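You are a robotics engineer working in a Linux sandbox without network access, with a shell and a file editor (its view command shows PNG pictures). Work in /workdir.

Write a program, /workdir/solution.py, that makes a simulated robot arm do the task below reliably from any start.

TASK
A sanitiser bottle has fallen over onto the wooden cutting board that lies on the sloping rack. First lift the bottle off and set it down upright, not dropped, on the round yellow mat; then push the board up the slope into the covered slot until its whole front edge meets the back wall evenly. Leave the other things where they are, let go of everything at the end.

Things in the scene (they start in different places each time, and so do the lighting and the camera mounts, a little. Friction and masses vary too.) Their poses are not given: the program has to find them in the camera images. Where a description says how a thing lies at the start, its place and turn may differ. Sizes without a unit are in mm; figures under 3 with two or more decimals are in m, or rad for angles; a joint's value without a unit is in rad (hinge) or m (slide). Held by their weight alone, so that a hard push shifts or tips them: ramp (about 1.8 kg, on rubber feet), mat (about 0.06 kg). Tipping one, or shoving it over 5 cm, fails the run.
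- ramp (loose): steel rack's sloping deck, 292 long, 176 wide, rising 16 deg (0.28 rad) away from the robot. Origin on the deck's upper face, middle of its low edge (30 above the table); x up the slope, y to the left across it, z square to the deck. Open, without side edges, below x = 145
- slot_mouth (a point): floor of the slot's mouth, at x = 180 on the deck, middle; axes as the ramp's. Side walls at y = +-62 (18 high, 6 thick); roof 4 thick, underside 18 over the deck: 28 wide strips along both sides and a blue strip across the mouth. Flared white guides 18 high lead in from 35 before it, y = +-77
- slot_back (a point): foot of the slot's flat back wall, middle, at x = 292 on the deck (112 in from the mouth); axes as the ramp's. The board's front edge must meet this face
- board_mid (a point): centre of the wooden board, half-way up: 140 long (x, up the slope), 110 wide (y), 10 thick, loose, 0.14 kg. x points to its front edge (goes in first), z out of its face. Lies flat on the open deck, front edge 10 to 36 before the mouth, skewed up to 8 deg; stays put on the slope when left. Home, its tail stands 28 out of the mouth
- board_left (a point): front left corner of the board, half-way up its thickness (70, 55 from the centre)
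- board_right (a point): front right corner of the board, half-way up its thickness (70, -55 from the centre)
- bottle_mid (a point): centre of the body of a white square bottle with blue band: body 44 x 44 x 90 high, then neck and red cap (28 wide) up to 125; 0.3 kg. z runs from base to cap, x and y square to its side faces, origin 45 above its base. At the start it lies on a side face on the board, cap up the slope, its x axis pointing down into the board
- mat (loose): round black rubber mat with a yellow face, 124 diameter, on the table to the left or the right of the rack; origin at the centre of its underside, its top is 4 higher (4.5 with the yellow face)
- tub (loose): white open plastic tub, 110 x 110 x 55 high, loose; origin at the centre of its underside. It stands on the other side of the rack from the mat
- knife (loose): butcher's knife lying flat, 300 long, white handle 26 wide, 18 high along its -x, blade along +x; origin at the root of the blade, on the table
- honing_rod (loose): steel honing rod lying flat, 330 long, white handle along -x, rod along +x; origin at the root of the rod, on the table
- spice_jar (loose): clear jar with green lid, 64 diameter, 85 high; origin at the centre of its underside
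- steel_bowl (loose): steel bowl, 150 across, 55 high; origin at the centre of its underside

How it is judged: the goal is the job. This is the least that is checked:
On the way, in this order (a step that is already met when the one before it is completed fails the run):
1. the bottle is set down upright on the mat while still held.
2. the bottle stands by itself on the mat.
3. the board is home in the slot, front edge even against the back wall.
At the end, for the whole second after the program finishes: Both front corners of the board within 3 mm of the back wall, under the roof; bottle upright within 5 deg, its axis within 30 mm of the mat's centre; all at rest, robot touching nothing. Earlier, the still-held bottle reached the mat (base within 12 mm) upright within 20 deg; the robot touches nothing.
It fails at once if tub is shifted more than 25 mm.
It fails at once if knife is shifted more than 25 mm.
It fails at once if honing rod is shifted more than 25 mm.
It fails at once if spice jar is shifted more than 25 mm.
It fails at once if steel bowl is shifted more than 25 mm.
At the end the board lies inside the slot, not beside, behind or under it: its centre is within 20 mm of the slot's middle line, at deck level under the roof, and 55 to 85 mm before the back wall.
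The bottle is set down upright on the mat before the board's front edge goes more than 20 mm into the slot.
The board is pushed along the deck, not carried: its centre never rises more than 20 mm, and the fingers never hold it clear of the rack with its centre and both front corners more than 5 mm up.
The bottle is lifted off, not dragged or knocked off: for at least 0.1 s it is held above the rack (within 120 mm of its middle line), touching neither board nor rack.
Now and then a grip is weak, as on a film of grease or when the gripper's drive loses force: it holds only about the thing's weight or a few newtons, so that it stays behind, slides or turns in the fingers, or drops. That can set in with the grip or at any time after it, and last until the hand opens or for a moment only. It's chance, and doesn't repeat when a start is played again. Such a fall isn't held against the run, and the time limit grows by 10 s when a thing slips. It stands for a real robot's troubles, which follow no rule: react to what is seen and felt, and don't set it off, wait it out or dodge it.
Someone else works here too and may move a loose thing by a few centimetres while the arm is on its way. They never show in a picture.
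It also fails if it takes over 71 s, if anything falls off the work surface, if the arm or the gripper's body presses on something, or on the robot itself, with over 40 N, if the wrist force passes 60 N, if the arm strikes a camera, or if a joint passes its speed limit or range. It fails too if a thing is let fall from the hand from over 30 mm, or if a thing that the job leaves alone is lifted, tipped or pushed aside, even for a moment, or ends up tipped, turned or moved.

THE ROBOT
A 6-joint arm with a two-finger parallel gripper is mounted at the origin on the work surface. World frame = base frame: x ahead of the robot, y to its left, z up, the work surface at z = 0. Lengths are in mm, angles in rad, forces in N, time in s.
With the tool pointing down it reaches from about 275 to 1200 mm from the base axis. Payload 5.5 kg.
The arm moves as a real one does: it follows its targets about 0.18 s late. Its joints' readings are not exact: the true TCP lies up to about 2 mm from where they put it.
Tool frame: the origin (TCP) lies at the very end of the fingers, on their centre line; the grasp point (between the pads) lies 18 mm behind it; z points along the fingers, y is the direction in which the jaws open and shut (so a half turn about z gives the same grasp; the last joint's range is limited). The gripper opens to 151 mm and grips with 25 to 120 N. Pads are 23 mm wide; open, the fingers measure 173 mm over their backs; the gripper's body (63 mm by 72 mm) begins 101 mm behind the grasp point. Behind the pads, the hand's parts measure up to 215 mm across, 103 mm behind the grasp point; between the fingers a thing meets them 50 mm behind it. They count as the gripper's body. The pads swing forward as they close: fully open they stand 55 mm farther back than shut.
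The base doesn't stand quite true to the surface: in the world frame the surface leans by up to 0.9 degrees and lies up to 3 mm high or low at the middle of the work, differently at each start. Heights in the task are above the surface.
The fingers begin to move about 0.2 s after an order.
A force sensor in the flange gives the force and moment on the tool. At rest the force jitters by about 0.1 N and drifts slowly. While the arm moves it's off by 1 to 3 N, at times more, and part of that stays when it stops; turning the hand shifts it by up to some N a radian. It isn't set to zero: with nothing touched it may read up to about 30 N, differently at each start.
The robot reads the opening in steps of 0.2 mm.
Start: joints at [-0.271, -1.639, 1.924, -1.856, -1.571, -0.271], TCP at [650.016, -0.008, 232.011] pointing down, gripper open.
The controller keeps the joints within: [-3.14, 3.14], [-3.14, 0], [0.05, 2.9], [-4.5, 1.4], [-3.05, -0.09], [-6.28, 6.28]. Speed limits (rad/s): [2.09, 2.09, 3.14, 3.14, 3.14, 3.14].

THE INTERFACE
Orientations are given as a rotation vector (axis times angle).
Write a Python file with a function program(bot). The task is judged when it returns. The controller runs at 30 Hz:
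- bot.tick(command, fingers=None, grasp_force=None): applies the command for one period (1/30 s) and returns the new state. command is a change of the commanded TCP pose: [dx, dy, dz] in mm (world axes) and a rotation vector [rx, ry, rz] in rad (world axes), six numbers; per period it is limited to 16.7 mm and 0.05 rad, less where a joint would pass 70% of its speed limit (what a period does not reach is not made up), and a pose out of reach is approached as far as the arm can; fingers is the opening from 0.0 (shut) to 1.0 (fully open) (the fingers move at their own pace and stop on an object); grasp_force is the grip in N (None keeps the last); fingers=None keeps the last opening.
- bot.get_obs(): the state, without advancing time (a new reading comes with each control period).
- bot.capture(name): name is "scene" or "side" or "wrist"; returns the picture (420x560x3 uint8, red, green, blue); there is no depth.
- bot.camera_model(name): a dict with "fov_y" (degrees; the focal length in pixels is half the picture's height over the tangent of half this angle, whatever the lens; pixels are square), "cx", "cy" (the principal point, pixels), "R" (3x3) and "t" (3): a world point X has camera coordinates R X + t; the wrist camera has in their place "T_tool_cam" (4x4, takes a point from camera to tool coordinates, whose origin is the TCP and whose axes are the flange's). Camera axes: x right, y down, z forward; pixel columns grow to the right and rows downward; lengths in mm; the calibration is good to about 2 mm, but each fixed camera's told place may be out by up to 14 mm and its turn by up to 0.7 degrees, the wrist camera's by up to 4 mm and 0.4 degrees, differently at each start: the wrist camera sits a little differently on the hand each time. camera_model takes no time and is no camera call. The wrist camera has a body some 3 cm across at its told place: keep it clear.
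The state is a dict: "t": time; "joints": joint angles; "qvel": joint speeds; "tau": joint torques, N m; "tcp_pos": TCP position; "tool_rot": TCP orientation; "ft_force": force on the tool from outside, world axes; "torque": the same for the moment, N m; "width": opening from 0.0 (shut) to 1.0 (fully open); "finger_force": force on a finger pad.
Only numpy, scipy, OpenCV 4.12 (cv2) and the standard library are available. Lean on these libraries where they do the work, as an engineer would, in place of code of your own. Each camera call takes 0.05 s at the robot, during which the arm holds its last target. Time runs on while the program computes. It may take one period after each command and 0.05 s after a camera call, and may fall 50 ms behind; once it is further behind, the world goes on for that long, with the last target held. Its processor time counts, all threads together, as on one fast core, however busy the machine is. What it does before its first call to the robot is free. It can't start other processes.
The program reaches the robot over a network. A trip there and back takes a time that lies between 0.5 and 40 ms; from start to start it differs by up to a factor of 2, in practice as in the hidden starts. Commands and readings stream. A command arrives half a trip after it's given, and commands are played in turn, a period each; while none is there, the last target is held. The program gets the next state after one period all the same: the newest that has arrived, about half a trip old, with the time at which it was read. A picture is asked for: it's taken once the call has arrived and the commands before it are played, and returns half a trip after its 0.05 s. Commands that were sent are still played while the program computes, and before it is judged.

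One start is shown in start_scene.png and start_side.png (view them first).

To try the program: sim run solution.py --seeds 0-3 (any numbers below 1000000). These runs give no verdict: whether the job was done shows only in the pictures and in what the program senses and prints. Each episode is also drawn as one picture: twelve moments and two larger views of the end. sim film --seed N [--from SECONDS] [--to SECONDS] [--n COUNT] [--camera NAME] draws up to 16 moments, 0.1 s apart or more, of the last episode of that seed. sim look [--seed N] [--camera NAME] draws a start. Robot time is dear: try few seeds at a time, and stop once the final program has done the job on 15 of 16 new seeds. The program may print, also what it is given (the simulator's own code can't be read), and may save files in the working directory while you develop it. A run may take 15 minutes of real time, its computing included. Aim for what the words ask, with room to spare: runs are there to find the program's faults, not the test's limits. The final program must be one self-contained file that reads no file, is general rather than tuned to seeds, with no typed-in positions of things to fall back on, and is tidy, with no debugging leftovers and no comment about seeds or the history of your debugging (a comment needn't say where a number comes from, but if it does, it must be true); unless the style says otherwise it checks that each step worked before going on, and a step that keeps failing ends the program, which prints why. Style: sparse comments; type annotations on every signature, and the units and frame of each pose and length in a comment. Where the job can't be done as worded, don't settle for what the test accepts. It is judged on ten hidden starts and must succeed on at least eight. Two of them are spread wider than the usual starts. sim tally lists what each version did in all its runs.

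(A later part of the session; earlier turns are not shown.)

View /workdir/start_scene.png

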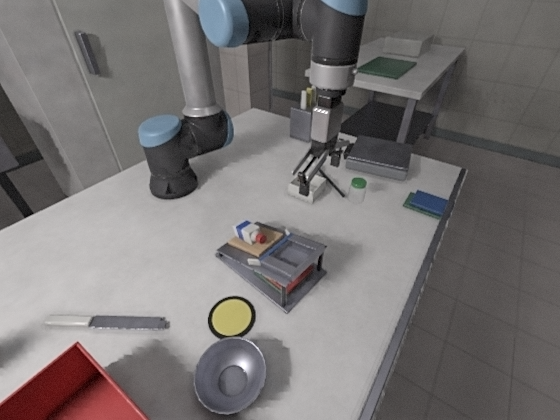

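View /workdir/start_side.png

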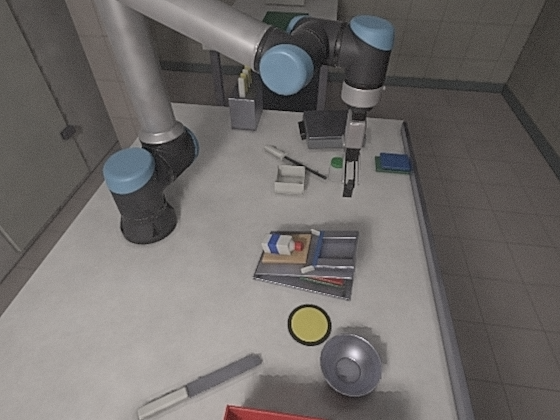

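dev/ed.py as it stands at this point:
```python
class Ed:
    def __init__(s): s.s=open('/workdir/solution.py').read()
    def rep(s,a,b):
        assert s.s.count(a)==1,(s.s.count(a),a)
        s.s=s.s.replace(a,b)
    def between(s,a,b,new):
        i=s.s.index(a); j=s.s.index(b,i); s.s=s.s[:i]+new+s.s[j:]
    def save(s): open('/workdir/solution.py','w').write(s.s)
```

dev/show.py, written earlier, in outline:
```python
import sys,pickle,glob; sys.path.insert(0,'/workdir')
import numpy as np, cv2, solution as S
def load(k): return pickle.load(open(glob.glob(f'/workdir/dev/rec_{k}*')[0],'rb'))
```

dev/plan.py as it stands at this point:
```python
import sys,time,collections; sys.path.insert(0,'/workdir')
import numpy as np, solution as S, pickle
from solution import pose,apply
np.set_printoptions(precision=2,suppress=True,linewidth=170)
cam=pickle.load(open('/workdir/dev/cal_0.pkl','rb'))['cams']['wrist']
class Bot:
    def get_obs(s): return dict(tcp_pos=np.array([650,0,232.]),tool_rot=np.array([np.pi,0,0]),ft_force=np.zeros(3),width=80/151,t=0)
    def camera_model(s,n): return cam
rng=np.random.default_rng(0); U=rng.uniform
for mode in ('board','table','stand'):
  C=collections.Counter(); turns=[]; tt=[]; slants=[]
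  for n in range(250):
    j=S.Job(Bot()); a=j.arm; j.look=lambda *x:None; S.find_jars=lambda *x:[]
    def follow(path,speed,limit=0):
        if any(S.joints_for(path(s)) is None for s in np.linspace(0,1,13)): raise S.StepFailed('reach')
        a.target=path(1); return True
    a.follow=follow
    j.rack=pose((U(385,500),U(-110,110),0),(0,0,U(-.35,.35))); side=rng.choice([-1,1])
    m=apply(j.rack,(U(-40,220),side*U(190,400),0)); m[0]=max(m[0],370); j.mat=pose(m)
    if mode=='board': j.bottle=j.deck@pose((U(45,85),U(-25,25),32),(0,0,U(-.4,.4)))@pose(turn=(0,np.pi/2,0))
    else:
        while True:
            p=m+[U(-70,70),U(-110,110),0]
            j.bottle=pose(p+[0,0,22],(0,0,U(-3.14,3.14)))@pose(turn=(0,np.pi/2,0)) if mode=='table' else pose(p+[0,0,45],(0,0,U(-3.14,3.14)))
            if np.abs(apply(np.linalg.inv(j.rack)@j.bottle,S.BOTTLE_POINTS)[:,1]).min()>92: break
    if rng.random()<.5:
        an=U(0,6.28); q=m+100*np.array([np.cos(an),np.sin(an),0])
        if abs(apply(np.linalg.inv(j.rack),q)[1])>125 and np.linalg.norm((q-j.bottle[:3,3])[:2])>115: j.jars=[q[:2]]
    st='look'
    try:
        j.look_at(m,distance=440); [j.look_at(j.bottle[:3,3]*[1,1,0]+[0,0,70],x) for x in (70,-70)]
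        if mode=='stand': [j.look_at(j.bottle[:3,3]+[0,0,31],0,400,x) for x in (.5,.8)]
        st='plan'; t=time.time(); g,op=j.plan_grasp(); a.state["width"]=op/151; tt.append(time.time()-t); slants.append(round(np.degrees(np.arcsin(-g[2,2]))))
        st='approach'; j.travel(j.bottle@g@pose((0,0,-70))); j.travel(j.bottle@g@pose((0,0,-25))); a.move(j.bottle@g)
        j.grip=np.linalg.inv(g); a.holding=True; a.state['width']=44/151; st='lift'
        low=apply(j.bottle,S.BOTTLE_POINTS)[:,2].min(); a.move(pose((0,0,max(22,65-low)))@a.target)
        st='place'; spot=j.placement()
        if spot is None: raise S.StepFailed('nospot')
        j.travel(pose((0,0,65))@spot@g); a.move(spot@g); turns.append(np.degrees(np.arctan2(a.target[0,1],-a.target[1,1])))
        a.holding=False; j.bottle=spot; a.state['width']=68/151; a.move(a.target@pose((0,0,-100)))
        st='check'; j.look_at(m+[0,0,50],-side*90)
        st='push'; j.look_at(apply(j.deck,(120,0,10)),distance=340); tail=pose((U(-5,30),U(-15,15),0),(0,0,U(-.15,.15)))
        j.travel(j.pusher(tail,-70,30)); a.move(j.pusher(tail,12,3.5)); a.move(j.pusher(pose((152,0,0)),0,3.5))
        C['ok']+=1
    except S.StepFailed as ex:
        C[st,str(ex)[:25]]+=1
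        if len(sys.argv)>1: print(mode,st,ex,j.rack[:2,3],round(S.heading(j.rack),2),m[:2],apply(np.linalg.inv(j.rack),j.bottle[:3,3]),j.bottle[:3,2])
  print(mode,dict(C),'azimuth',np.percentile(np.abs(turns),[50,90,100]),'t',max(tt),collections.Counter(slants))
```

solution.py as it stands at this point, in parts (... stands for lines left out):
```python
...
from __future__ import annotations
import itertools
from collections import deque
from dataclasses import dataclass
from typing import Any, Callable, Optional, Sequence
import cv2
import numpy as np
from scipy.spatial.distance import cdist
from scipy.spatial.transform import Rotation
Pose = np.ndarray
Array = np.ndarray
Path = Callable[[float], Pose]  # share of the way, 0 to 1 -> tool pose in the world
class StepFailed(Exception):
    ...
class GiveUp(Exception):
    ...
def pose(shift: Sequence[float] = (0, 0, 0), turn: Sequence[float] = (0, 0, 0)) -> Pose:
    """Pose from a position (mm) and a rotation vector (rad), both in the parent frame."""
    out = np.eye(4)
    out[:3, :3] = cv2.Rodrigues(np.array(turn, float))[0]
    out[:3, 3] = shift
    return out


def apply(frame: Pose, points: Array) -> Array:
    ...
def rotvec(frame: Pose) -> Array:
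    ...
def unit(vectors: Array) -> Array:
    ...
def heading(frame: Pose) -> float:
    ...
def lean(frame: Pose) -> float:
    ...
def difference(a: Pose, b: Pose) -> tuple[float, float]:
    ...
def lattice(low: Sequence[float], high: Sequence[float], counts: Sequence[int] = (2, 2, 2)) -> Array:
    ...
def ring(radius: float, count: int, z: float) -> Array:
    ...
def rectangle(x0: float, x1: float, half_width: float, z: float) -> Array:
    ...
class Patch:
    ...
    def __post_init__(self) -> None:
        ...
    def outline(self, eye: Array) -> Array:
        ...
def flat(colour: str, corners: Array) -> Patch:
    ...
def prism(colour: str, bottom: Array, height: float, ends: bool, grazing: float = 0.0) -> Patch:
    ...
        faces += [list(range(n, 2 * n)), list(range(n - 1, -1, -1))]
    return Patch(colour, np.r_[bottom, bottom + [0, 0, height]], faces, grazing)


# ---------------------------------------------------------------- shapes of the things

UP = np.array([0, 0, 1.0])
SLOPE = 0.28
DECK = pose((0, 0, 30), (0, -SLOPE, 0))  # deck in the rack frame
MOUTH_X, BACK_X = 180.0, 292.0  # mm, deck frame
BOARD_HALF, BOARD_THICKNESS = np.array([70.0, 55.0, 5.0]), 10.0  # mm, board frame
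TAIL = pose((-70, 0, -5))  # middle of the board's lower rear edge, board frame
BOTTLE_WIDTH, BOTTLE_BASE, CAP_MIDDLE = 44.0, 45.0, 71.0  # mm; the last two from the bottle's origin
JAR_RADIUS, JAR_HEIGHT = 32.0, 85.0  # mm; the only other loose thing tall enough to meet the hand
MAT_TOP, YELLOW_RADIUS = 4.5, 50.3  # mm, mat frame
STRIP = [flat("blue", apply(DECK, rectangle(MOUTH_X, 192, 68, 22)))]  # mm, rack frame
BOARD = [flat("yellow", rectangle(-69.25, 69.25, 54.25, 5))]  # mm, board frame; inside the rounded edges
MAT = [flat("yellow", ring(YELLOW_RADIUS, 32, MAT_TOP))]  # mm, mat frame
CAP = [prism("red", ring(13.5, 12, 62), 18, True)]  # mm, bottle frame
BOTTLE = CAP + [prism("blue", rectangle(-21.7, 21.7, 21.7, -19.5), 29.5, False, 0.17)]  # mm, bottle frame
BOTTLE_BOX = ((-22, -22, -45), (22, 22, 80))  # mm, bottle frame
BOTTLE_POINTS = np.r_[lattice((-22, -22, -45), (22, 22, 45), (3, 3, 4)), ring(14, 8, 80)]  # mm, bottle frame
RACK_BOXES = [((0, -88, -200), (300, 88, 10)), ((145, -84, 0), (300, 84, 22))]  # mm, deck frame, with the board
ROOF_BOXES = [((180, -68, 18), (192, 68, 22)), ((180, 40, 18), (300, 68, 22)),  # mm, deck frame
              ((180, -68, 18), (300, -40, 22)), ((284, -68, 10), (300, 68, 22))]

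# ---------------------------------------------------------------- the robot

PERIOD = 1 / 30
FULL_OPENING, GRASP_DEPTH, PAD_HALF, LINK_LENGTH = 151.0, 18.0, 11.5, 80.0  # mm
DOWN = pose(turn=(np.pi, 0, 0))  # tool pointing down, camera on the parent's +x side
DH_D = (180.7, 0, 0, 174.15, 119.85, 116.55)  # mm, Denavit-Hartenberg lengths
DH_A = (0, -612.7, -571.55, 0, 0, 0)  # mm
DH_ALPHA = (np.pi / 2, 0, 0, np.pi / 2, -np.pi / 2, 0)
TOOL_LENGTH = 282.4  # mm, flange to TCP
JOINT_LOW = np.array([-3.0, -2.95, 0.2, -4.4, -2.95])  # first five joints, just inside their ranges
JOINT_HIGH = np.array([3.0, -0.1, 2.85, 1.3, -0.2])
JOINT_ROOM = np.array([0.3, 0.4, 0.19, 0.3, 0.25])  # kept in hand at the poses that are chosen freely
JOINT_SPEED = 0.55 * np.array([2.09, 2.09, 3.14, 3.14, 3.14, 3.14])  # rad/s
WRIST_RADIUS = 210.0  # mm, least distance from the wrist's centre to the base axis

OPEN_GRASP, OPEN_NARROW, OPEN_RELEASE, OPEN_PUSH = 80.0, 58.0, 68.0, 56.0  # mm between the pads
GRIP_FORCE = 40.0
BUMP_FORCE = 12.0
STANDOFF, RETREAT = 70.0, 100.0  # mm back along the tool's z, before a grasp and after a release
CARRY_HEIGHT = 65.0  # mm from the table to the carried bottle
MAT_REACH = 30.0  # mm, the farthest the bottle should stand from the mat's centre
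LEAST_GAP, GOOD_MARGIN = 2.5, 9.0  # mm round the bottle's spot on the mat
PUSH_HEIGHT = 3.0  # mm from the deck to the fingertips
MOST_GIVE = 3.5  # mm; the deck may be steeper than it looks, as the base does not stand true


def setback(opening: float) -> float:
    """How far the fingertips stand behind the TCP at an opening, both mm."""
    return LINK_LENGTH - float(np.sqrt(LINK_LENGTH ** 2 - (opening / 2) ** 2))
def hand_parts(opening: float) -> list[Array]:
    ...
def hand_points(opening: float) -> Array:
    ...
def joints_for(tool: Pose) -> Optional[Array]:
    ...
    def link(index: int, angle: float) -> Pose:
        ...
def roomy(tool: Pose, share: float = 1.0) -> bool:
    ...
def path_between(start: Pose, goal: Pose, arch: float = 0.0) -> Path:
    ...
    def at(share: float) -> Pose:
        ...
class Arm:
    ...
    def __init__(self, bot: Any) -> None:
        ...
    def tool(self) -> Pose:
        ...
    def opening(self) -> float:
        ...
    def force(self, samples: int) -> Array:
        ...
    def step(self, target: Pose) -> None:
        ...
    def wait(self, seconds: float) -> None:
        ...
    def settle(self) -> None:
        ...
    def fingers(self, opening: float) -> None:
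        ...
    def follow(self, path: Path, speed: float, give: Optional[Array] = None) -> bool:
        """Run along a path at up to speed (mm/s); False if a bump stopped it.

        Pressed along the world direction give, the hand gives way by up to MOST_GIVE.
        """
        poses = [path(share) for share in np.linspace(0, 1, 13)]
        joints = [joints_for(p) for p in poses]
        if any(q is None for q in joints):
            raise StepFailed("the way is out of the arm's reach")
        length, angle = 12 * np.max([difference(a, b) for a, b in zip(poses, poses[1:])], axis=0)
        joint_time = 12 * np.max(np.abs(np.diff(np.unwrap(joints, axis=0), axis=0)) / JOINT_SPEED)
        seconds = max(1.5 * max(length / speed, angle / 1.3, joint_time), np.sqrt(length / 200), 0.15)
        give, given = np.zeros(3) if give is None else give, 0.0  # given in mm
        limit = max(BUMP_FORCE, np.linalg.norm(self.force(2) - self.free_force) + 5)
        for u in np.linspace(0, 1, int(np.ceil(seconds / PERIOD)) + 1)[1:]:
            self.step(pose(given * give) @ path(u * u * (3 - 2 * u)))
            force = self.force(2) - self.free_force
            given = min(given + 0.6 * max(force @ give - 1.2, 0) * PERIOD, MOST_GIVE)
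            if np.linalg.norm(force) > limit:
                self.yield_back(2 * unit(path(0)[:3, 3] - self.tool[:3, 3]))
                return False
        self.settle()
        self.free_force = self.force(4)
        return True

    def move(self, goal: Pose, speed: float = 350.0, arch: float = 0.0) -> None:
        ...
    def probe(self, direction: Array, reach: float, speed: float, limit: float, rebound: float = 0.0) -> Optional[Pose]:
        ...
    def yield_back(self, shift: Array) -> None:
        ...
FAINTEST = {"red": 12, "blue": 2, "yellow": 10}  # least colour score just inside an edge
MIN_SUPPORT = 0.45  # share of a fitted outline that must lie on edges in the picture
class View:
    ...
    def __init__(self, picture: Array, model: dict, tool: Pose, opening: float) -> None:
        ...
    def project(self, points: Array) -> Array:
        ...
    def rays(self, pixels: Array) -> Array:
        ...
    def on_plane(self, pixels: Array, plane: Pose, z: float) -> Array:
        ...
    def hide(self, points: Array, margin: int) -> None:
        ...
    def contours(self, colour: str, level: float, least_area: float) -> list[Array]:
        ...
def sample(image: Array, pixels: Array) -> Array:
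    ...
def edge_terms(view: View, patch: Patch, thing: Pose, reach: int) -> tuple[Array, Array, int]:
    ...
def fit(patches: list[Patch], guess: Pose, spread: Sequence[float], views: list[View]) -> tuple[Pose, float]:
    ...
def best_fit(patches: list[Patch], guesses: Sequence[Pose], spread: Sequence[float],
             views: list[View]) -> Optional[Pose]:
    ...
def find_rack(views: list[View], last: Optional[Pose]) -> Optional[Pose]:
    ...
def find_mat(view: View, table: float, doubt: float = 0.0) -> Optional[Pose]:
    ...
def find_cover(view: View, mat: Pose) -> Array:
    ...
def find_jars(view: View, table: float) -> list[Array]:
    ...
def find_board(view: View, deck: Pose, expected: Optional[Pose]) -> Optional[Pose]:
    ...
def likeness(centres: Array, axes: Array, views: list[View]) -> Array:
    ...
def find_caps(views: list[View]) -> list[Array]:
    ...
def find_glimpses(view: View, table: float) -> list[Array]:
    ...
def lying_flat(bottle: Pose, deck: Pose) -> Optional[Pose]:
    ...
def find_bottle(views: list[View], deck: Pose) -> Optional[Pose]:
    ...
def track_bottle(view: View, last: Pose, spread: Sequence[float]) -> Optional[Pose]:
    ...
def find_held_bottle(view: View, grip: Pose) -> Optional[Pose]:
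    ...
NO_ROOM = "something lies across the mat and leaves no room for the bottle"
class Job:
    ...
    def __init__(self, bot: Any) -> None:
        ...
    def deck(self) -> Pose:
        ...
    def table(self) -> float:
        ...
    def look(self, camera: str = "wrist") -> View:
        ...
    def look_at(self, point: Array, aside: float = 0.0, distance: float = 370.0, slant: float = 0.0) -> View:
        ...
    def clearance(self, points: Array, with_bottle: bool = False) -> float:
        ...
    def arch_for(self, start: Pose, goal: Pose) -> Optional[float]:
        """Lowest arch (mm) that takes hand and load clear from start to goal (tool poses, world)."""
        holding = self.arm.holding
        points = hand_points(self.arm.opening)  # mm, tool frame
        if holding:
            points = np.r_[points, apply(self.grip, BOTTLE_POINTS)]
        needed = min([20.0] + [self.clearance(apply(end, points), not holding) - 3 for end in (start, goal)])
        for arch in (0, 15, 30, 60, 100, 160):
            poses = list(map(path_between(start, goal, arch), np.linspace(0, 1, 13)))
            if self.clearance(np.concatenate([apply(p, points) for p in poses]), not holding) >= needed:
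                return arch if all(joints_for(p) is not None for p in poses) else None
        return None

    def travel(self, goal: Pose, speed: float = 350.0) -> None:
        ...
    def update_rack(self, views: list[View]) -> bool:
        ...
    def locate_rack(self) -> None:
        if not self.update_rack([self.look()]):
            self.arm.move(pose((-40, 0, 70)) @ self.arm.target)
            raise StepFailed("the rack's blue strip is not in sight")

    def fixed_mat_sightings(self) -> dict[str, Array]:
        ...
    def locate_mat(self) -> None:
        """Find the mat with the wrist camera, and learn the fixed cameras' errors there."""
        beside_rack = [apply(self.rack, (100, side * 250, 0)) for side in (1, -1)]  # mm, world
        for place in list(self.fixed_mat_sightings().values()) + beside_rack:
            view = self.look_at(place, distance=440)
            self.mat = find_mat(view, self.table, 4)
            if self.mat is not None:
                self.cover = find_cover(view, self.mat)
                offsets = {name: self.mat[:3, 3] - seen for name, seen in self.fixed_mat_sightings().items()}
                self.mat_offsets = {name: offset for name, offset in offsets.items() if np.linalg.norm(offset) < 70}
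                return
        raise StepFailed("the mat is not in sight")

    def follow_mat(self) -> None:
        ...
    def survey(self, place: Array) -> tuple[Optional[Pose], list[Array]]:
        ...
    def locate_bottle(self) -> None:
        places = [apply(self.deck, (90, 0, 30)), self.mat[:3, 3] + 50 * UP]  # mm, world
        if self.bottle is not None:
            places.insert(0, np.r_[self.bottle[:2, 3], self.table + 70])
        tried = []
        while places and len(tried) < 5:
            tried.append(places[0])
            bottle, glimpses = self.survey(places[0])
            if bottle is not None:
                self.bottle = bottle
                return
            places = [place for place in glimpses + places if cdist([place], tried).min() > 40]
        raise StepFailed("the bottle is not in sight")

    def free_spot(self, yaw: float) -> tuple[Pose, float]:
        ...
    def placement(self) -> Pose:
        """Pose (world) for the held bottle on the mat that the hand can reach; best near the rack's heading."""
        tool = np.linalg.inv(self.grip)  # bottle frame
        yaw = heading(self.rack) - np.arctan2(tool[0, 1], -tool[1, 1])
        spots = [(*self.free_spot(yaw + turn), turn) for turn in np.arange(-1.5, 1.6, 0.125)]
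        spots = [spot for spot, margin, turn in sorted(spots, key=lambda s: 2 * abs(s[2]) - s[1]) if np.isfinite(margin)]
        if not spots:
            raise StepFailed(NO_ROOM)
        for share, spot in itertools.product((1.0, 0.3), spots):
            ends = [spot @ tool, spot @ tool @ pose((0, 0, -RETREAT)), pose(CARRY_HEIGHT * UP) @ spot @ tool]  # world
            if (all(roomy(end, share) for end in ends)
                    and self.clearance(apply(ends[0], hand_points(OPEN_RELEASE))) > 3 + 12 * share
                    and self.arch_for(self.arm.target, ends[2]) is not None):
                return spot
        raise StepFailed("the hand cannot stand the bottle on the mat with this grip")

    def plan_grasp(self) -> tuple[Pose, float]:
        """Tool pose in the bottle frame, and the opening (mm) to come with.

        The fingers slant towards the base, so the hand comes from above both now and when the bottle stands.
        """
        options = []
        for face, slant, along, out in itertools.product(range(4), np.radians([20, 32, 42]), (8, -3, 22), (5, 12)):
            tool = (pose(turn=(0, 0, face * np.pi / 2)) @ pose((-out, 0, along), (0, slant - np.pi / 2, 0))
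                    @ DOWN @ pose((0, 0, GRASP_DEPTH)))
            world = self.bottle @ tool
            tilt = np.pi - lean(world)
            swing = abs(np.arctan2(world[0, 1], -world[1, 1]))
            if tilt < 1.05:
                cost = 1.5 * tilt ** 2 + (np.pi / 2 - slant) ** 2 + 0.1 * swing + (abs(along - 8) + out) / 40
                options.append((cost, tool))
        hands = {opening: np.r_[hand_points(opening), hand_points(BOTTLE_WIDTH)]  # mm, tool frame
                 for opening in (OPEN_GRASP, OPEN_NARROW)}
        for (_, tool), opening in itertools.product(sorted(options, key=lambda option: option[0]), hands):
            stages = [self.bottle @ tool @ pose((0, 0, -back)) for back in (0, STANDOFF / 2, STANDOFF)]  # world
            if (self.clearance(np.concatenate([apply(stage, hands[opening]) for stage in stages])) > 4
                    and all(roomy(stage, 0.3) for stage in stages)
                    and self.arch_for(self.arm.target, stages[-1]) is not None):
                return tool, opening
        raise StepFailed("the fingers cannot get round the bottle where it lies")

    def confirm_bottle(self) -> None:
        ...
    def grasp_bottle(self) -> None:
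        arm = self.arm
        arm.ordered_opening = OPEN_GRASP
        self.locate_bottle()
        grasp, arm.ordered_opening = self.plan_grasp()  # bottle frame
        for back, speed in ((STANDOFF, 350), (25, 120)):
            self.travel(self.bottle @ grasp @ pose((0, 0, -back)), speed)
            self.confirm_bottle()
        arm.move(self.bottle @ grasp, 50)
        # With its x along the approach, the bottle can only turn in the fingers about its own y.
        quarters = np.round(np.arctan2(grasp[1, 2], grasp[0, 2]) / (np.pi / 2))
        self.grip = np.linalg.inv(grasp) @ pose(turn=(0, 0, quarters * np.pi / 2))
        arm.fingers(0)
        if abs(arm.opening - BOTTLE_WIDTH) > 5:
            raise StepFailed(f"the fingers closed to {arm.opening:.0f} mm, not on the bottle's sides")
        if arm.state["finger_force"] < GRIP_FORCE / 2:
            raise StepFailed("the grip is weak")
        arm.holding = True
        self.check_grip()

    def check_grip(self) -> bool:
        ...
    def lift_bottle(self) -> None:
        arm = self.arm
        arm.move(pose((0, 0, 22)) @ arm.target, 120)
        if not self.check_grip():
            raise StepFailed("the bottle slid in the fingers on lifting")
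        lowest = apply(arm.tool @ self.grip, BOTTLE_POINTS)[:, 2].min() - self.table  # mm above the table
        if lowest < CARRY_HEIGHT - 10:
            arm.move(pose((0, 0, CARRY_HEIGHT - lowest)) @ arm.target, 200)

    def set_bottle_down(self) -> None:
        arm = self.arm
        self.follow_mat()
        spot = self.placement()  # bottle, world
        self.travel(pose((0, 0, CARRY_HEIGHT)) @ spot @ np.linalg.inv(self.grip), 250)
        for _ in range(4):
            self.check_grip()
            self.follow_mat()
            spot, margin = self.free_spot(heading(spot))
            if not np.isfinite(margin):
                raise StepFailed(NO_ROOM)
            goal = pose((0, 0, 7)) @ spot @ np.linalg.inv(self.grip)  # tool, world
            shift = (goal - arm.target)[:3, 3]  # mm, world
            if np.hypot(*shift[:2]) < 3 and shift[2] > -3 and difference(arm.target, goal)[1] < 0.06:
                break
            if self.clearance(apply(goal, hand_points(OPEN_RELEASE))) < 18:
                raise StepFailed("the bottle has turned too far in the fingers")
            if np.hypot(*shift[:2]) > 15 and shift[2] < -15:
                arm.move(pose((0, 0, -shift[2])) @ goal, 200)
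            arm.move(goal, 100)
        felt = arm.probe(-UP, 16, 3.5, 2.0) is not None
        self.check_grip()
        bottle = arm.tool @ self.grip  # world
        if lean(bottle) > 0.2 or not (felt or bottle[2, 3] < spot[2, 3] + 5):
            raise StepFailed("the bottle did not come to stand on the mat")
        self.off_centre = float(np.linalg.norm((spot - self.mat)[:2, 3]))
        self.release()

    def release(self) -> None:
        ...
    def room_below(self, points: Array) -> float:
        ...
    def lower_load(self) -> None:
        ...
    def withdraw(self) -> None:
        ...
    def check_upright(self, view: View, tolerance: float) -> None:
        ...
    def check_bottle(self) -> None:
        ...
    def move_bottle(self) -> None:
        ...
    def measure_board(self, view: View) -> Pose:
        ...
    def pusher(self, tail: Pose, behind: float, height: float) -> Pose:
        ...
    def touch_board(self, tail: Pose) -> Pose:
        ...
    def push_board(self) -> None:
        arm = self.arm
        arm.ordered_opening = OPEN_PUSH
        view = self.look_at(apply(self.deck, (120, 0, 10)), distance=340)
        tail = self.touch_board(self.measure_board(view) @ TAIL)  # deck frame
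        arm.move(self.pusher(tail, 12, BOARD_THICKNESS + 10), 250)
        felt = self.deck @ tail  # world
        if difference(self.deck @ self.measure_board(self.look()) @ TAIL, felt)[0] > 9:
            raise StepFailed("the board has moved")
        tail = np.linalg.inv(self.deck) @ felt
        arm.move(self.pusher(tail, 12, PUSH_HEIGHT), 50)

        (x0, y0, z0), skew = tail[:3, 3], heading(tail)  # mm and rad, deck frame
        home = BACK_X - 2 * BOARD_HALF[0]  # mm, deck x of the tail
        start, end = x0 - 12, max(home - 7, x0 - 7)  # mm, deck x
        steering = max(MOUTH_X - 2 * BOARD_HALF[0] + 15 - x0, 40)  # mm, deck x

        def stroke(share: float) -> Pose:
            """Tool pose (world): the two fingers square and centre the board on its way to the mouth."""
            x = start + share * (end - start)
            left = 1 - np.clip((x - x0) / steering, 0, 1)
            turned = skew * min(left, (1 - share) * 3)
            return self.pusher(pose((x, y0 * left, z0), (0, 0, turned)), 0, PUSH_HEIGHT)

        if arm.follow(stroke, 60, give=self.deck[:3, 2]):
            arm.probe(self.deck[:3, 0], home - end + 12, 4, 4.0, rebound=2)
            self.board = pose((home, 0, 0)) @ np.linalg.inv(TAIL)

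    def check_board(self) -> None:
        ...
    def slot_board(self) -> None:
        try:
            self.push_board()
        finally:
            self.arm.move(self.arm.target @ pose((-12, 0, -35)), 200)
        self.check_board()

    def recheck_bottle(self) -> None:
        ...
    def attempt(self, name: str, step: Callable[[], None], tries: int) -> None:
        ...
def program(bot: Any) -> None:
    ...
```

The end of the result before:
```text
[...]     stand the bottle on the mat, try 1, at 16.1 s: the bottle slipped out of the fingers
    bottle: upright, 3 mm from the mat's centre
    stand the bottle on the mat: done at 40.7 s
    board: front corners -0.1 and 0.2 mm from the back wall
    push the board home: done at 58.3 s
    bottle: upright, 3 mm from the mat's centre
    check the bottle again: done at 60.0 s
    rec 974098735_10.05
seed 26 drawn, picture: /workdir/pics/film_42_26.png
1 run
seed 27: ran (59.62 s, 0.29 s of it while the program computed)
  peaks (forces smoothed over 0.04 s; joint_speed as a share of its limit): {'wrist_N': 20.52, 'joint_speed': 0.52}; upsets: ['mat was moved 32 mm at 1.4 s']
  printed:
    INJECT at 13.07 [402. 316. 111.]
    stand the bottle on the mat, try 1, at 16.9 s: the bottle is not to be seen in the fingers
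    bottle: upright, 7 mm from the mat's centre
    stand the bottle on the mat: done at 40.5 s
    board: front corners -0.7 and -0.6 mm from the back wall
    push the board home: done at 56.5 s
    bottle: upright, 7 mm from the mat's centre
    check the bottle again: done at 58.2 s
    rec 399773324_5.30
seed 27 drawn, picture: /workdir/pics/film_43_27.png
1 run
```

```bash
cd /workdir; python3 - <<'E'
import sys; sys.path.insert(0,'dev')
from ed import Ed
e=Ed()
e.rep("SLOPE = 0.28\n","SLOPE = 0.28  # rad\n")
e.rep("PERIOD = 1 / 30\n","PERIOD = 1 / 30  # s\n")
e.rep("LINK_LENGTH = 151.0, 18.0, 11.5, 80.0  # mm","LINK_LENGTH = 151.0, 18.0, 11.5, 80.0  # mm, tool frame")
e.rep("GRIP_FORCE = 40.0\nBUMP_FORCE = 12.0\n","GRIP_FORCE, BUMP_FORCE = 40.0, 12.0  # N\nSENSOR_SHIFT = 3.0  # N that the force reading may shift per rad of turn\n")
e.rep("max(BUMP_FORCE, np","max(BUMP_FORCE + SENSOR_SHIFT * angle, np")
e.rep("CARRY_HEIGHT = 65.0  # mm from the table to the carried bottle\n","TEST_LIFT, CARRY_HEIGHT, TOUCH_HEIGHT = 24.0, 75.0, 7.0  # mm, world z, under the held bottle\n")
e.rep("arm.move(pose((0, 0, 22)) @ arm.target, 120)","arm.move(pose(TEST_LIFT * UP) @ arm.target, 120)")
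e.rep("lowest < CARRY_HEIGHT - 10","lowest < CARRY_HEIGHT - 15")
e.rep("pose((0, 0, 7)) @ spot","pose(TOUCH_HEIGHT * UP) @ spot")
e.rep("arm.probe(-UP, 16, 3.5, 2.0)","arm.probe(-UP, TOUCH_HEIGHT + 9, 3.5, 2.0)")
e.rep("pose((0, 0, CARRY_HEIGHT)) @ spot","pose(CARRY_HEIGHT * UP) @ spot")
e.rep("PUSH_HEIGHT = 3.0  # mm from the deck to the fingertips","PUSH_HEIGHT, RUN_UP = 3.0, 12.0  # mm, deck frame: fingertips over the deck, and behind the board at first")
e.rep("self.pusher(tail, 12, BOARD","self.pusher(tail, RUN_UP, BOARD"); e.rep("self.pusher(tail, 12, PUSH","self.pusher(tail, RUN_UP, PUSH"); e.rep("x0 - 12, max","x0 - RUN_UP, max")
e.rep("""        spots = [(*self.free_spot(yaw + turn), turn) for turn in np.arange(-1.5, 1.6, 0.125)]
        spots = [spot for spot, margin, turn in sorted(spots, key=lambda s: 2 * abs(s[2]) - s[1]) if np.isfinite(margin)]
""","""        options = [(*self.free_spot(yaw + turn), turn) for turn in np.arange(-1.5, 1.6, 0.125)]
        options.sort(key=lambda option: 2 * abs(option[2]) - option[1])
        spots = [spot for spot, margin, _ in options if np.isfinite(margin)]  # world
""")
e.rep("for side in (1, -1)]  # mm, world","for side in (1, -1)]  # mm, world; places to search")
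e.rep("self.mat[:3, 3] + 50 * UP]  # mm, world","self.mat[:3, 3] + 50 * UP]  # mm, world; places to search")
e.rep("""        options = []
        for face, slant""","""        options = []  # along and out shift the grasp point towards the cap and the hand; mm, bottle frame
        for face, slant""")
e.rep("for back, speed in ((STANDOFF, 350), (25, 120)):","for back, speed in ((STANDOFF, 350), (25, 120)):  # mm along the tool's z, mm/s")
e.rep("        needed = min([20.0]","        # mm; no more than the ends of the way have\n        needed = min([20.0]")
e.rep("""        poses = [path(share) for share in np.linspace(0, 1, 13)]
""","""        poses = [path(share) for share in np.linspace(0, 1, 13)]  # world
""")
e.rep("self.arm.move(pose((-40, 0, 70)) @ self.arm.target)","self.arm.move(pose((-40, 0, 70)) @ self.arm.target)  # mm, world; a wider view for the next try")
e.rep("self.arm.target @ pose((-12, 0, -35)), 200)","self.arm.target @ pose((-12, 0, -35)), 200)  # mm, tool frame; back and up")
e.rep("""    out = np.eye(4)
    out[:3, :3] = cv2""","""    out = np.eye(4)
    out[:3, :3] = cv2""")
e.save()
E
awk 'length>120{print FNR": "length}' solution.py; python3 -m pyflakes solution.py 2>&1 | head; python3 - <<'E'
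import ast
t=ast.parse(open('/workdir/solution.py').read())
for n in ast.walk(t):
    if isinstance(n,ast.FunctionDef) and (n.returns is None or any(a.annotation is None and a.arg!='self' for a in n.args.args)): print('unannotated',n.name)
import sys,os; sys.path.insert(0,'/workdir/dev')
from show import *
for f in sorted(glob.glob('/workdir/dev/rec_*'),key=os.path.getmtime):
    d=pickle.load(open(f,'rb')); ff=np.array([o['finger_force'] for o,c,g in d['ticks'] if g==0 and abs(o['width']*151-43.1)<.3])
    if len(ff) and (ff[5:]<30).sum()>2: print(f,(ff<30).sum(),len(ff))
E
sed -n '655,722p;962,1110p' solution.py; python3 dev/plan.py
```

```text
    def __init__(self, bot: Any) -> None:
        self.bot = bot
        self.arm = Arm(bot)
        self.rack: Optional[Pose] = None  # world
        self.mat: Optional[Pose] = None  # world
        self.bottle: Optional[Pose] = None  # world; where it was last seen or let go
        self.jars: list[Array] = []  # mm, world x and y
        self.cover = np.zeros((0, 3))  # mm, world: points where something lies over the mat
        self.off_centre = 0.0  # mm from the mat's centre to the spot chosen for the bottle
        self.board: Optional[Pose] = None  # deck frame; where it was last seen or pushed
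        self.grip = np.eye(4)  # held bottle in the tool frame
        self.mat_offsets: dict[str, Array] = {}  # mm, world: error of each fixed camera at the mat

    @property
    def deck(self) -> Pose:
        """Deck pose, world."""
        return self.rack @ DECK

    @property
    def table(self) -> float:
        """World z of the table, mm."""
        return float(self.rack[2, 3])

    def look(self, camera: str = "wrist") -> View:
        picture = self.bot.capture(camera)
        self.arm.state = self.bot.get_obs()
        return View(picture, self.bot.camera_model(camera), self.arm.tool, self.arm.opening)

    def look_at(self, point: Array, aside: float = 0.0, distance: float = 370.0, slant: float = 0.0) -> View:
        """Picture of a world point (mm) from a distance (mm) above it and aside to the left (mm).

        With a slant (rad) the camera leans in from the middle of the table.
        """
        camera = np.asarray(self.bot.camera_model("wrist")["T_tool_cam"])[:3, 3]  # mm, tool frame
        ahead = 0.16 * distance  # mm, world x; shows the point clear of the fingers
        eye = pose(point, (np.copysign(slant, point[1]), 0, 0)) @ pose((ahead, aside, distance))  # world
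        self.travel(eye @ DOWN @ pose(-camera))
        view = self.look()
        self.jars += [jar for jar in find_jars(view, self.table)
                      if all(np.linalg.norm(jar - known) > 10 for known in self.jars)]
        return view

    def clearance(self, points: Array, with_bottle: bool = False) -> float:
        """Least distance (mm) from world points (mm) to table, rack, jar and, if asked, the bottle."""
        boxes = [(self.deck, box) for box in RACK_BOXES]
        if with_bottle and self.bottle is not None:
            boxes.append((self.bottle, BOTTLE_BOX))
        least = points[:, 2].min() - self.table
        for jar in self.jars:
            beside = np.linalg.norm(points[:, :2] - jar, axis=1) - JAR_RADIUS
            least = min(least, np.maximum(beside, points[:, 2] - self.table - JAR_HEIGHT).min())
        for frame, (low, high) in boxes:
            local = apply(np.linalg.inv(frame), points)
            outside = np.maximum(low - local, local - high)
            least = min(least, (np.linalg.norm(np.maximum(outside, 0), axis=1) + np.minimum(outside.max(1), 0)).min())
        return float(least)

    def arch_for(self, start: Pose, goal: Pose) -> Optional[float]:
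        """Lowest arch (mm) that takes hand and load clear from start to goal (tool poses, world)."""
        holding = self.arm.holding
        points = hand_points(self.arm.opening)  # mm, tool frame
        if holding:
            points = np.r_[points, apply(self.grip, BOTTLE_POINTS)]
        # mm; no more than the ends of the way have
        needed = min([20.0] + [self.clearance(apply(end, points), not holding) - 3 for end in (start, goal)])
        for arch in (0, 15, 30, 60, 100, 160):
            poses = list(map(path_between(start, goal, arch), np.linspace(0, 1, 13)))
            if self.clearance(np.concatenate([apply(p, points) for p in poses]), not holding) >= needed:
        arm.fingers(0)
        try:
            if arm.opening > 10:
                self.lower_load()
        finally:
            self.release()

    def check_upright(self, view: View, tolerance: float) -> None:
        """Raise if the bottle leans; it is trusted if its cap is within tolerance (mm) of plumb over its base."""
        base = apply(self.bottle, -BOTTLE_BASE * UP)  # mm, world
        plumb = pose(base + BOTTLE_BASE * UP, (0, 0, heading(self.bottle)))  # world
        bottle, support = fit(CAP, plumb, (6, 6, 1, 0, 0, 0), [view])
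        if support > 0.5 and difference(bottle, plumb)[0] < tolerance:
            self.bottle = bottle
            return
        self.locate_bottle()
        if lean(self.bottle) > 0.07:
            if lean(self.bottle) < 0.4:  # propped up by something under its high side
                prop = apply(self.bottle, -BOTTLE_BASE * UP) - 12 * unit(self.bottle[:3, 2] * [1, 1, 0])  # mm, world
                self.cover = np.r_[self.cover, [prop]]
            raise StepFailed(f"the bottle leans by {np.degrees(lean(self.bottle)):.0f} deg")

    def check_bottle(self) -> None:
        """Raise unless the bottle is seen standing at its spot on the mat."""
        view = self.look_at(self.mat[:3, 3] + 50 * UP, np.copysign(90, self.rack[1, 3] - self.mat[1, 3]))
        self.check_upright(view, 12)
        view.hide(apply(self.bottle, BOTTLE_POINTS), 3)
        mat = find_mat(view, self.mat[2, 3])
        if mat is None:
            mat = best_fit(MAT, [self.mat], (10, 10, 0, 0, 0, 0), [view])
        if mat is None:
            self.follow_mat()
        else:
            self.mat = mat
        off = np.linalg.norm((self.bottle - self.mat)[:2, 3])  # mm
        why = f" ({self.off_centre:.0f} planned: something lies over the mat)" if self.off_centre > 1 else ""
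        print(f"bottle: upright, {off:.0f} mm from the mat's centre{why}")
        if off > max(20, self.off_centre + 7):
            raise StepFailed("the bottle is off its spot on the mat")

    def move_bottle(self) -> None:
        try:
            self.grasp_bottle()
            self.lift_bottle()
            self.set_bottle_down()
        except StepFailed:
            self.withdraw()
            raise
        self.check_upright(self.look(), 6)
        self.check_bottle()

    def measure_board(self, view: View) -> Pose:
        """Board in the deck frame."""
        self.update_rack([view])
        board = find_board(view, self.deck, None if self.board is None else self.deck @ self.board)
        if board is None:
            raise StepFailed("the board is not to be seen on the deck")
        self.board = np.linalg.inv(self.deck) @ board
        return self.board

    def pusher(self, tail: Pose, behind: float, height: float) -> Pose:
        """Tool pose (world) with the fingertips' front edge behind a board's tail and at a height (mm).

        tail is in the deck frame. The hand hangs plumb, which keeps the wrist away from the base.
        """
        edge = self.deck @ tail @ pose((-behind, 0, height), (0, SLOPE, 0))  # world
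        return edge @ pose((-PAD_HALF, 0, -setback(OPEN_PUSH))) @ DOWN

    def touch_board(self, tail: Pose) -> Pose:
        """The tail (deck frame) at its true height, felt on the board's face half-way along the stroke."""
        inset = np.clip(75 - tail[0, 3], 12, 75)  # mm, board frame
        self.travel(self.pusher(tail, -inset, BOARD_THICKNESS + 20))
        tail = self.measure_board(self.look()) @ TAIL
        self.arm.move(self.pusher(tail, -inset, BOARD_THICKNESS + 6), 60)
        normal = self.deck[:3, 2]  # world
        contact = self.arm.probe(-normal, 15, 4, 2.0, rebound=3)
        if contact is None:
            raise StepFailed("the board's face was not felt")
        tail = tail @ pose((0, 0, (contact - self.pusher(tail, -inset, BOARD_THICKNESS))[:3, 3] @ normal))
        self.arm.move(self.pusher(tail, -inset, BOARD_THICKNESS + 10), 150)
        return tail

    def push_board(self) -> None:
        arm = self.arm
        arm.ordered_opening = OPEN_PUSH
        view = self.look_at(apply(self.deck, (120, 0, 10)), distance=340)
        tail = self.touch_board(self.measure_board(view) @ TAIL)  # deck frame
        arm.move(self.pusher(tail, RUN_UP, BOARD_THICKNESS + 10), 250)
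        felt = self.deck @ tail  # world
        if difference(self.deck @ self.measure_board(self.look()) @ TAIL, felt)[0] > 9:
            raise StepFailed("the board has moved")
        tail = np.linalg.inv(self.deck) @ felt
        arm.move(self.pusher(tail, RUN_UP, PUSH_HEIGHT), 50)

        (x0, y0, z0), skew = tail[:3, 3], heading(tail)  # mm and rad, deck frame
        home = BACK_X - 2 * BOARD_HALF[0]  # mm, deck x of the tail
        start, end = x0 - RUN_UP, max(home - 7, x0 - 7)  # mm, deck x
        steering = max(MOUTH_X - 2 * BOARD_HALF[0] + 15 - x0, 40)  # mm, deck x

        def stroke(share: float) -> Pose:
            """Tool pose (world): the two fingers square and centre the board on its way to the mouth."""
            x = start + share * (end - start)
            left = 1 - np.clip((x - x0) / steering, 0, 1)
            turned = skew * min(left, (1 - share) * 3)
            return self.pusher(pose((x, y0 * left, z0), (0, 0, turned)), 0, PUSH_HEIGHT)

        if arm.follow(stroke, 60, give=self.deck[:3, 2]):
            arm.probe(self.deck[:3, 0], home - end + 12, 4, 4.0, rebound=2)
            self.board = pose((home, 0, 0)) @ np.linalg.inv(TAIL)

    def check_board(self) -> None:
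        """Raise unless both front corners are seen to be at the back wall."""
        board = self.measure_board(self.look_at(apply(self.deck, (190, 0, 10)), distance=330))  # deck frame
        gaps = BACK_X - apply(board, BOARD_HALF * [[1, 1, 0], [1, -1, 0]])[:, 0]  # mm, deck x
        print(f"board: front corners {gaps[0]:.1f} and {gaps[1]:.1f} mm from the back wall")
        if gaps.max() > 2:
            raise StepFailed("the board is not home")

    def slot_board(self) -> None:
        try:
            self.push_board()
        finally:
            self.arm.move(self.arm.target @ pose((-12, 0, -35)), 200)  # mm, tool frame; back and up
        self.check_board()

    def recheck_bottle(self) -> None:
        try:
            self.check_bottle()
        except StepFailed as trouble:
            print(trouble)
            self.move_bottle()

    def attempt(self, name: str, step: Callable[[], None], tries: int) -> None:
        for count in range(1, tries + 1):
            try:
                step()
                print(f"{name}: done at {self.arm.state['t']:.1f} s")
                return
            except StepFailed as trouble:
                print(f"{name}, try {count}, at {self.arm.state['t']:.1f} s: {trouble}")
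        raise GiveUp(f"'{name}' failed {tries} times")


def program(bot: Any) -> None:
    job = Job(bot)
    try:
        job.attempt("find the rack", job.locate_rack, 3)
        job.attempt("find the mat", job.locate_mat, 2)
        job.attempt("stand the bottle on the mat", job.move_bottle, 5)
board {'ok': 250} azimuth [ 18.91  66.61 103.87] t 0.08905625343322754 Counter({42: 250})
table {'ok': 245, ('place', 'the hand cannot stand the'): 2, ('check', 'there is no clear way for'): 1, ('plan', 'the fingers cannot get ro'): 2} azimuth [18.23 51.76 96.52] t 0.0879659652709961 Counter({32: 239, 20: 9})
stand {'ok': 247, ('place', 'there is no clear way for'): 1, ('place', 'the hand cannot stand the'): 2} azimuth [ 16.39  70.26 103.99] t 0.7271349430084229 Counter({42: 250})
```

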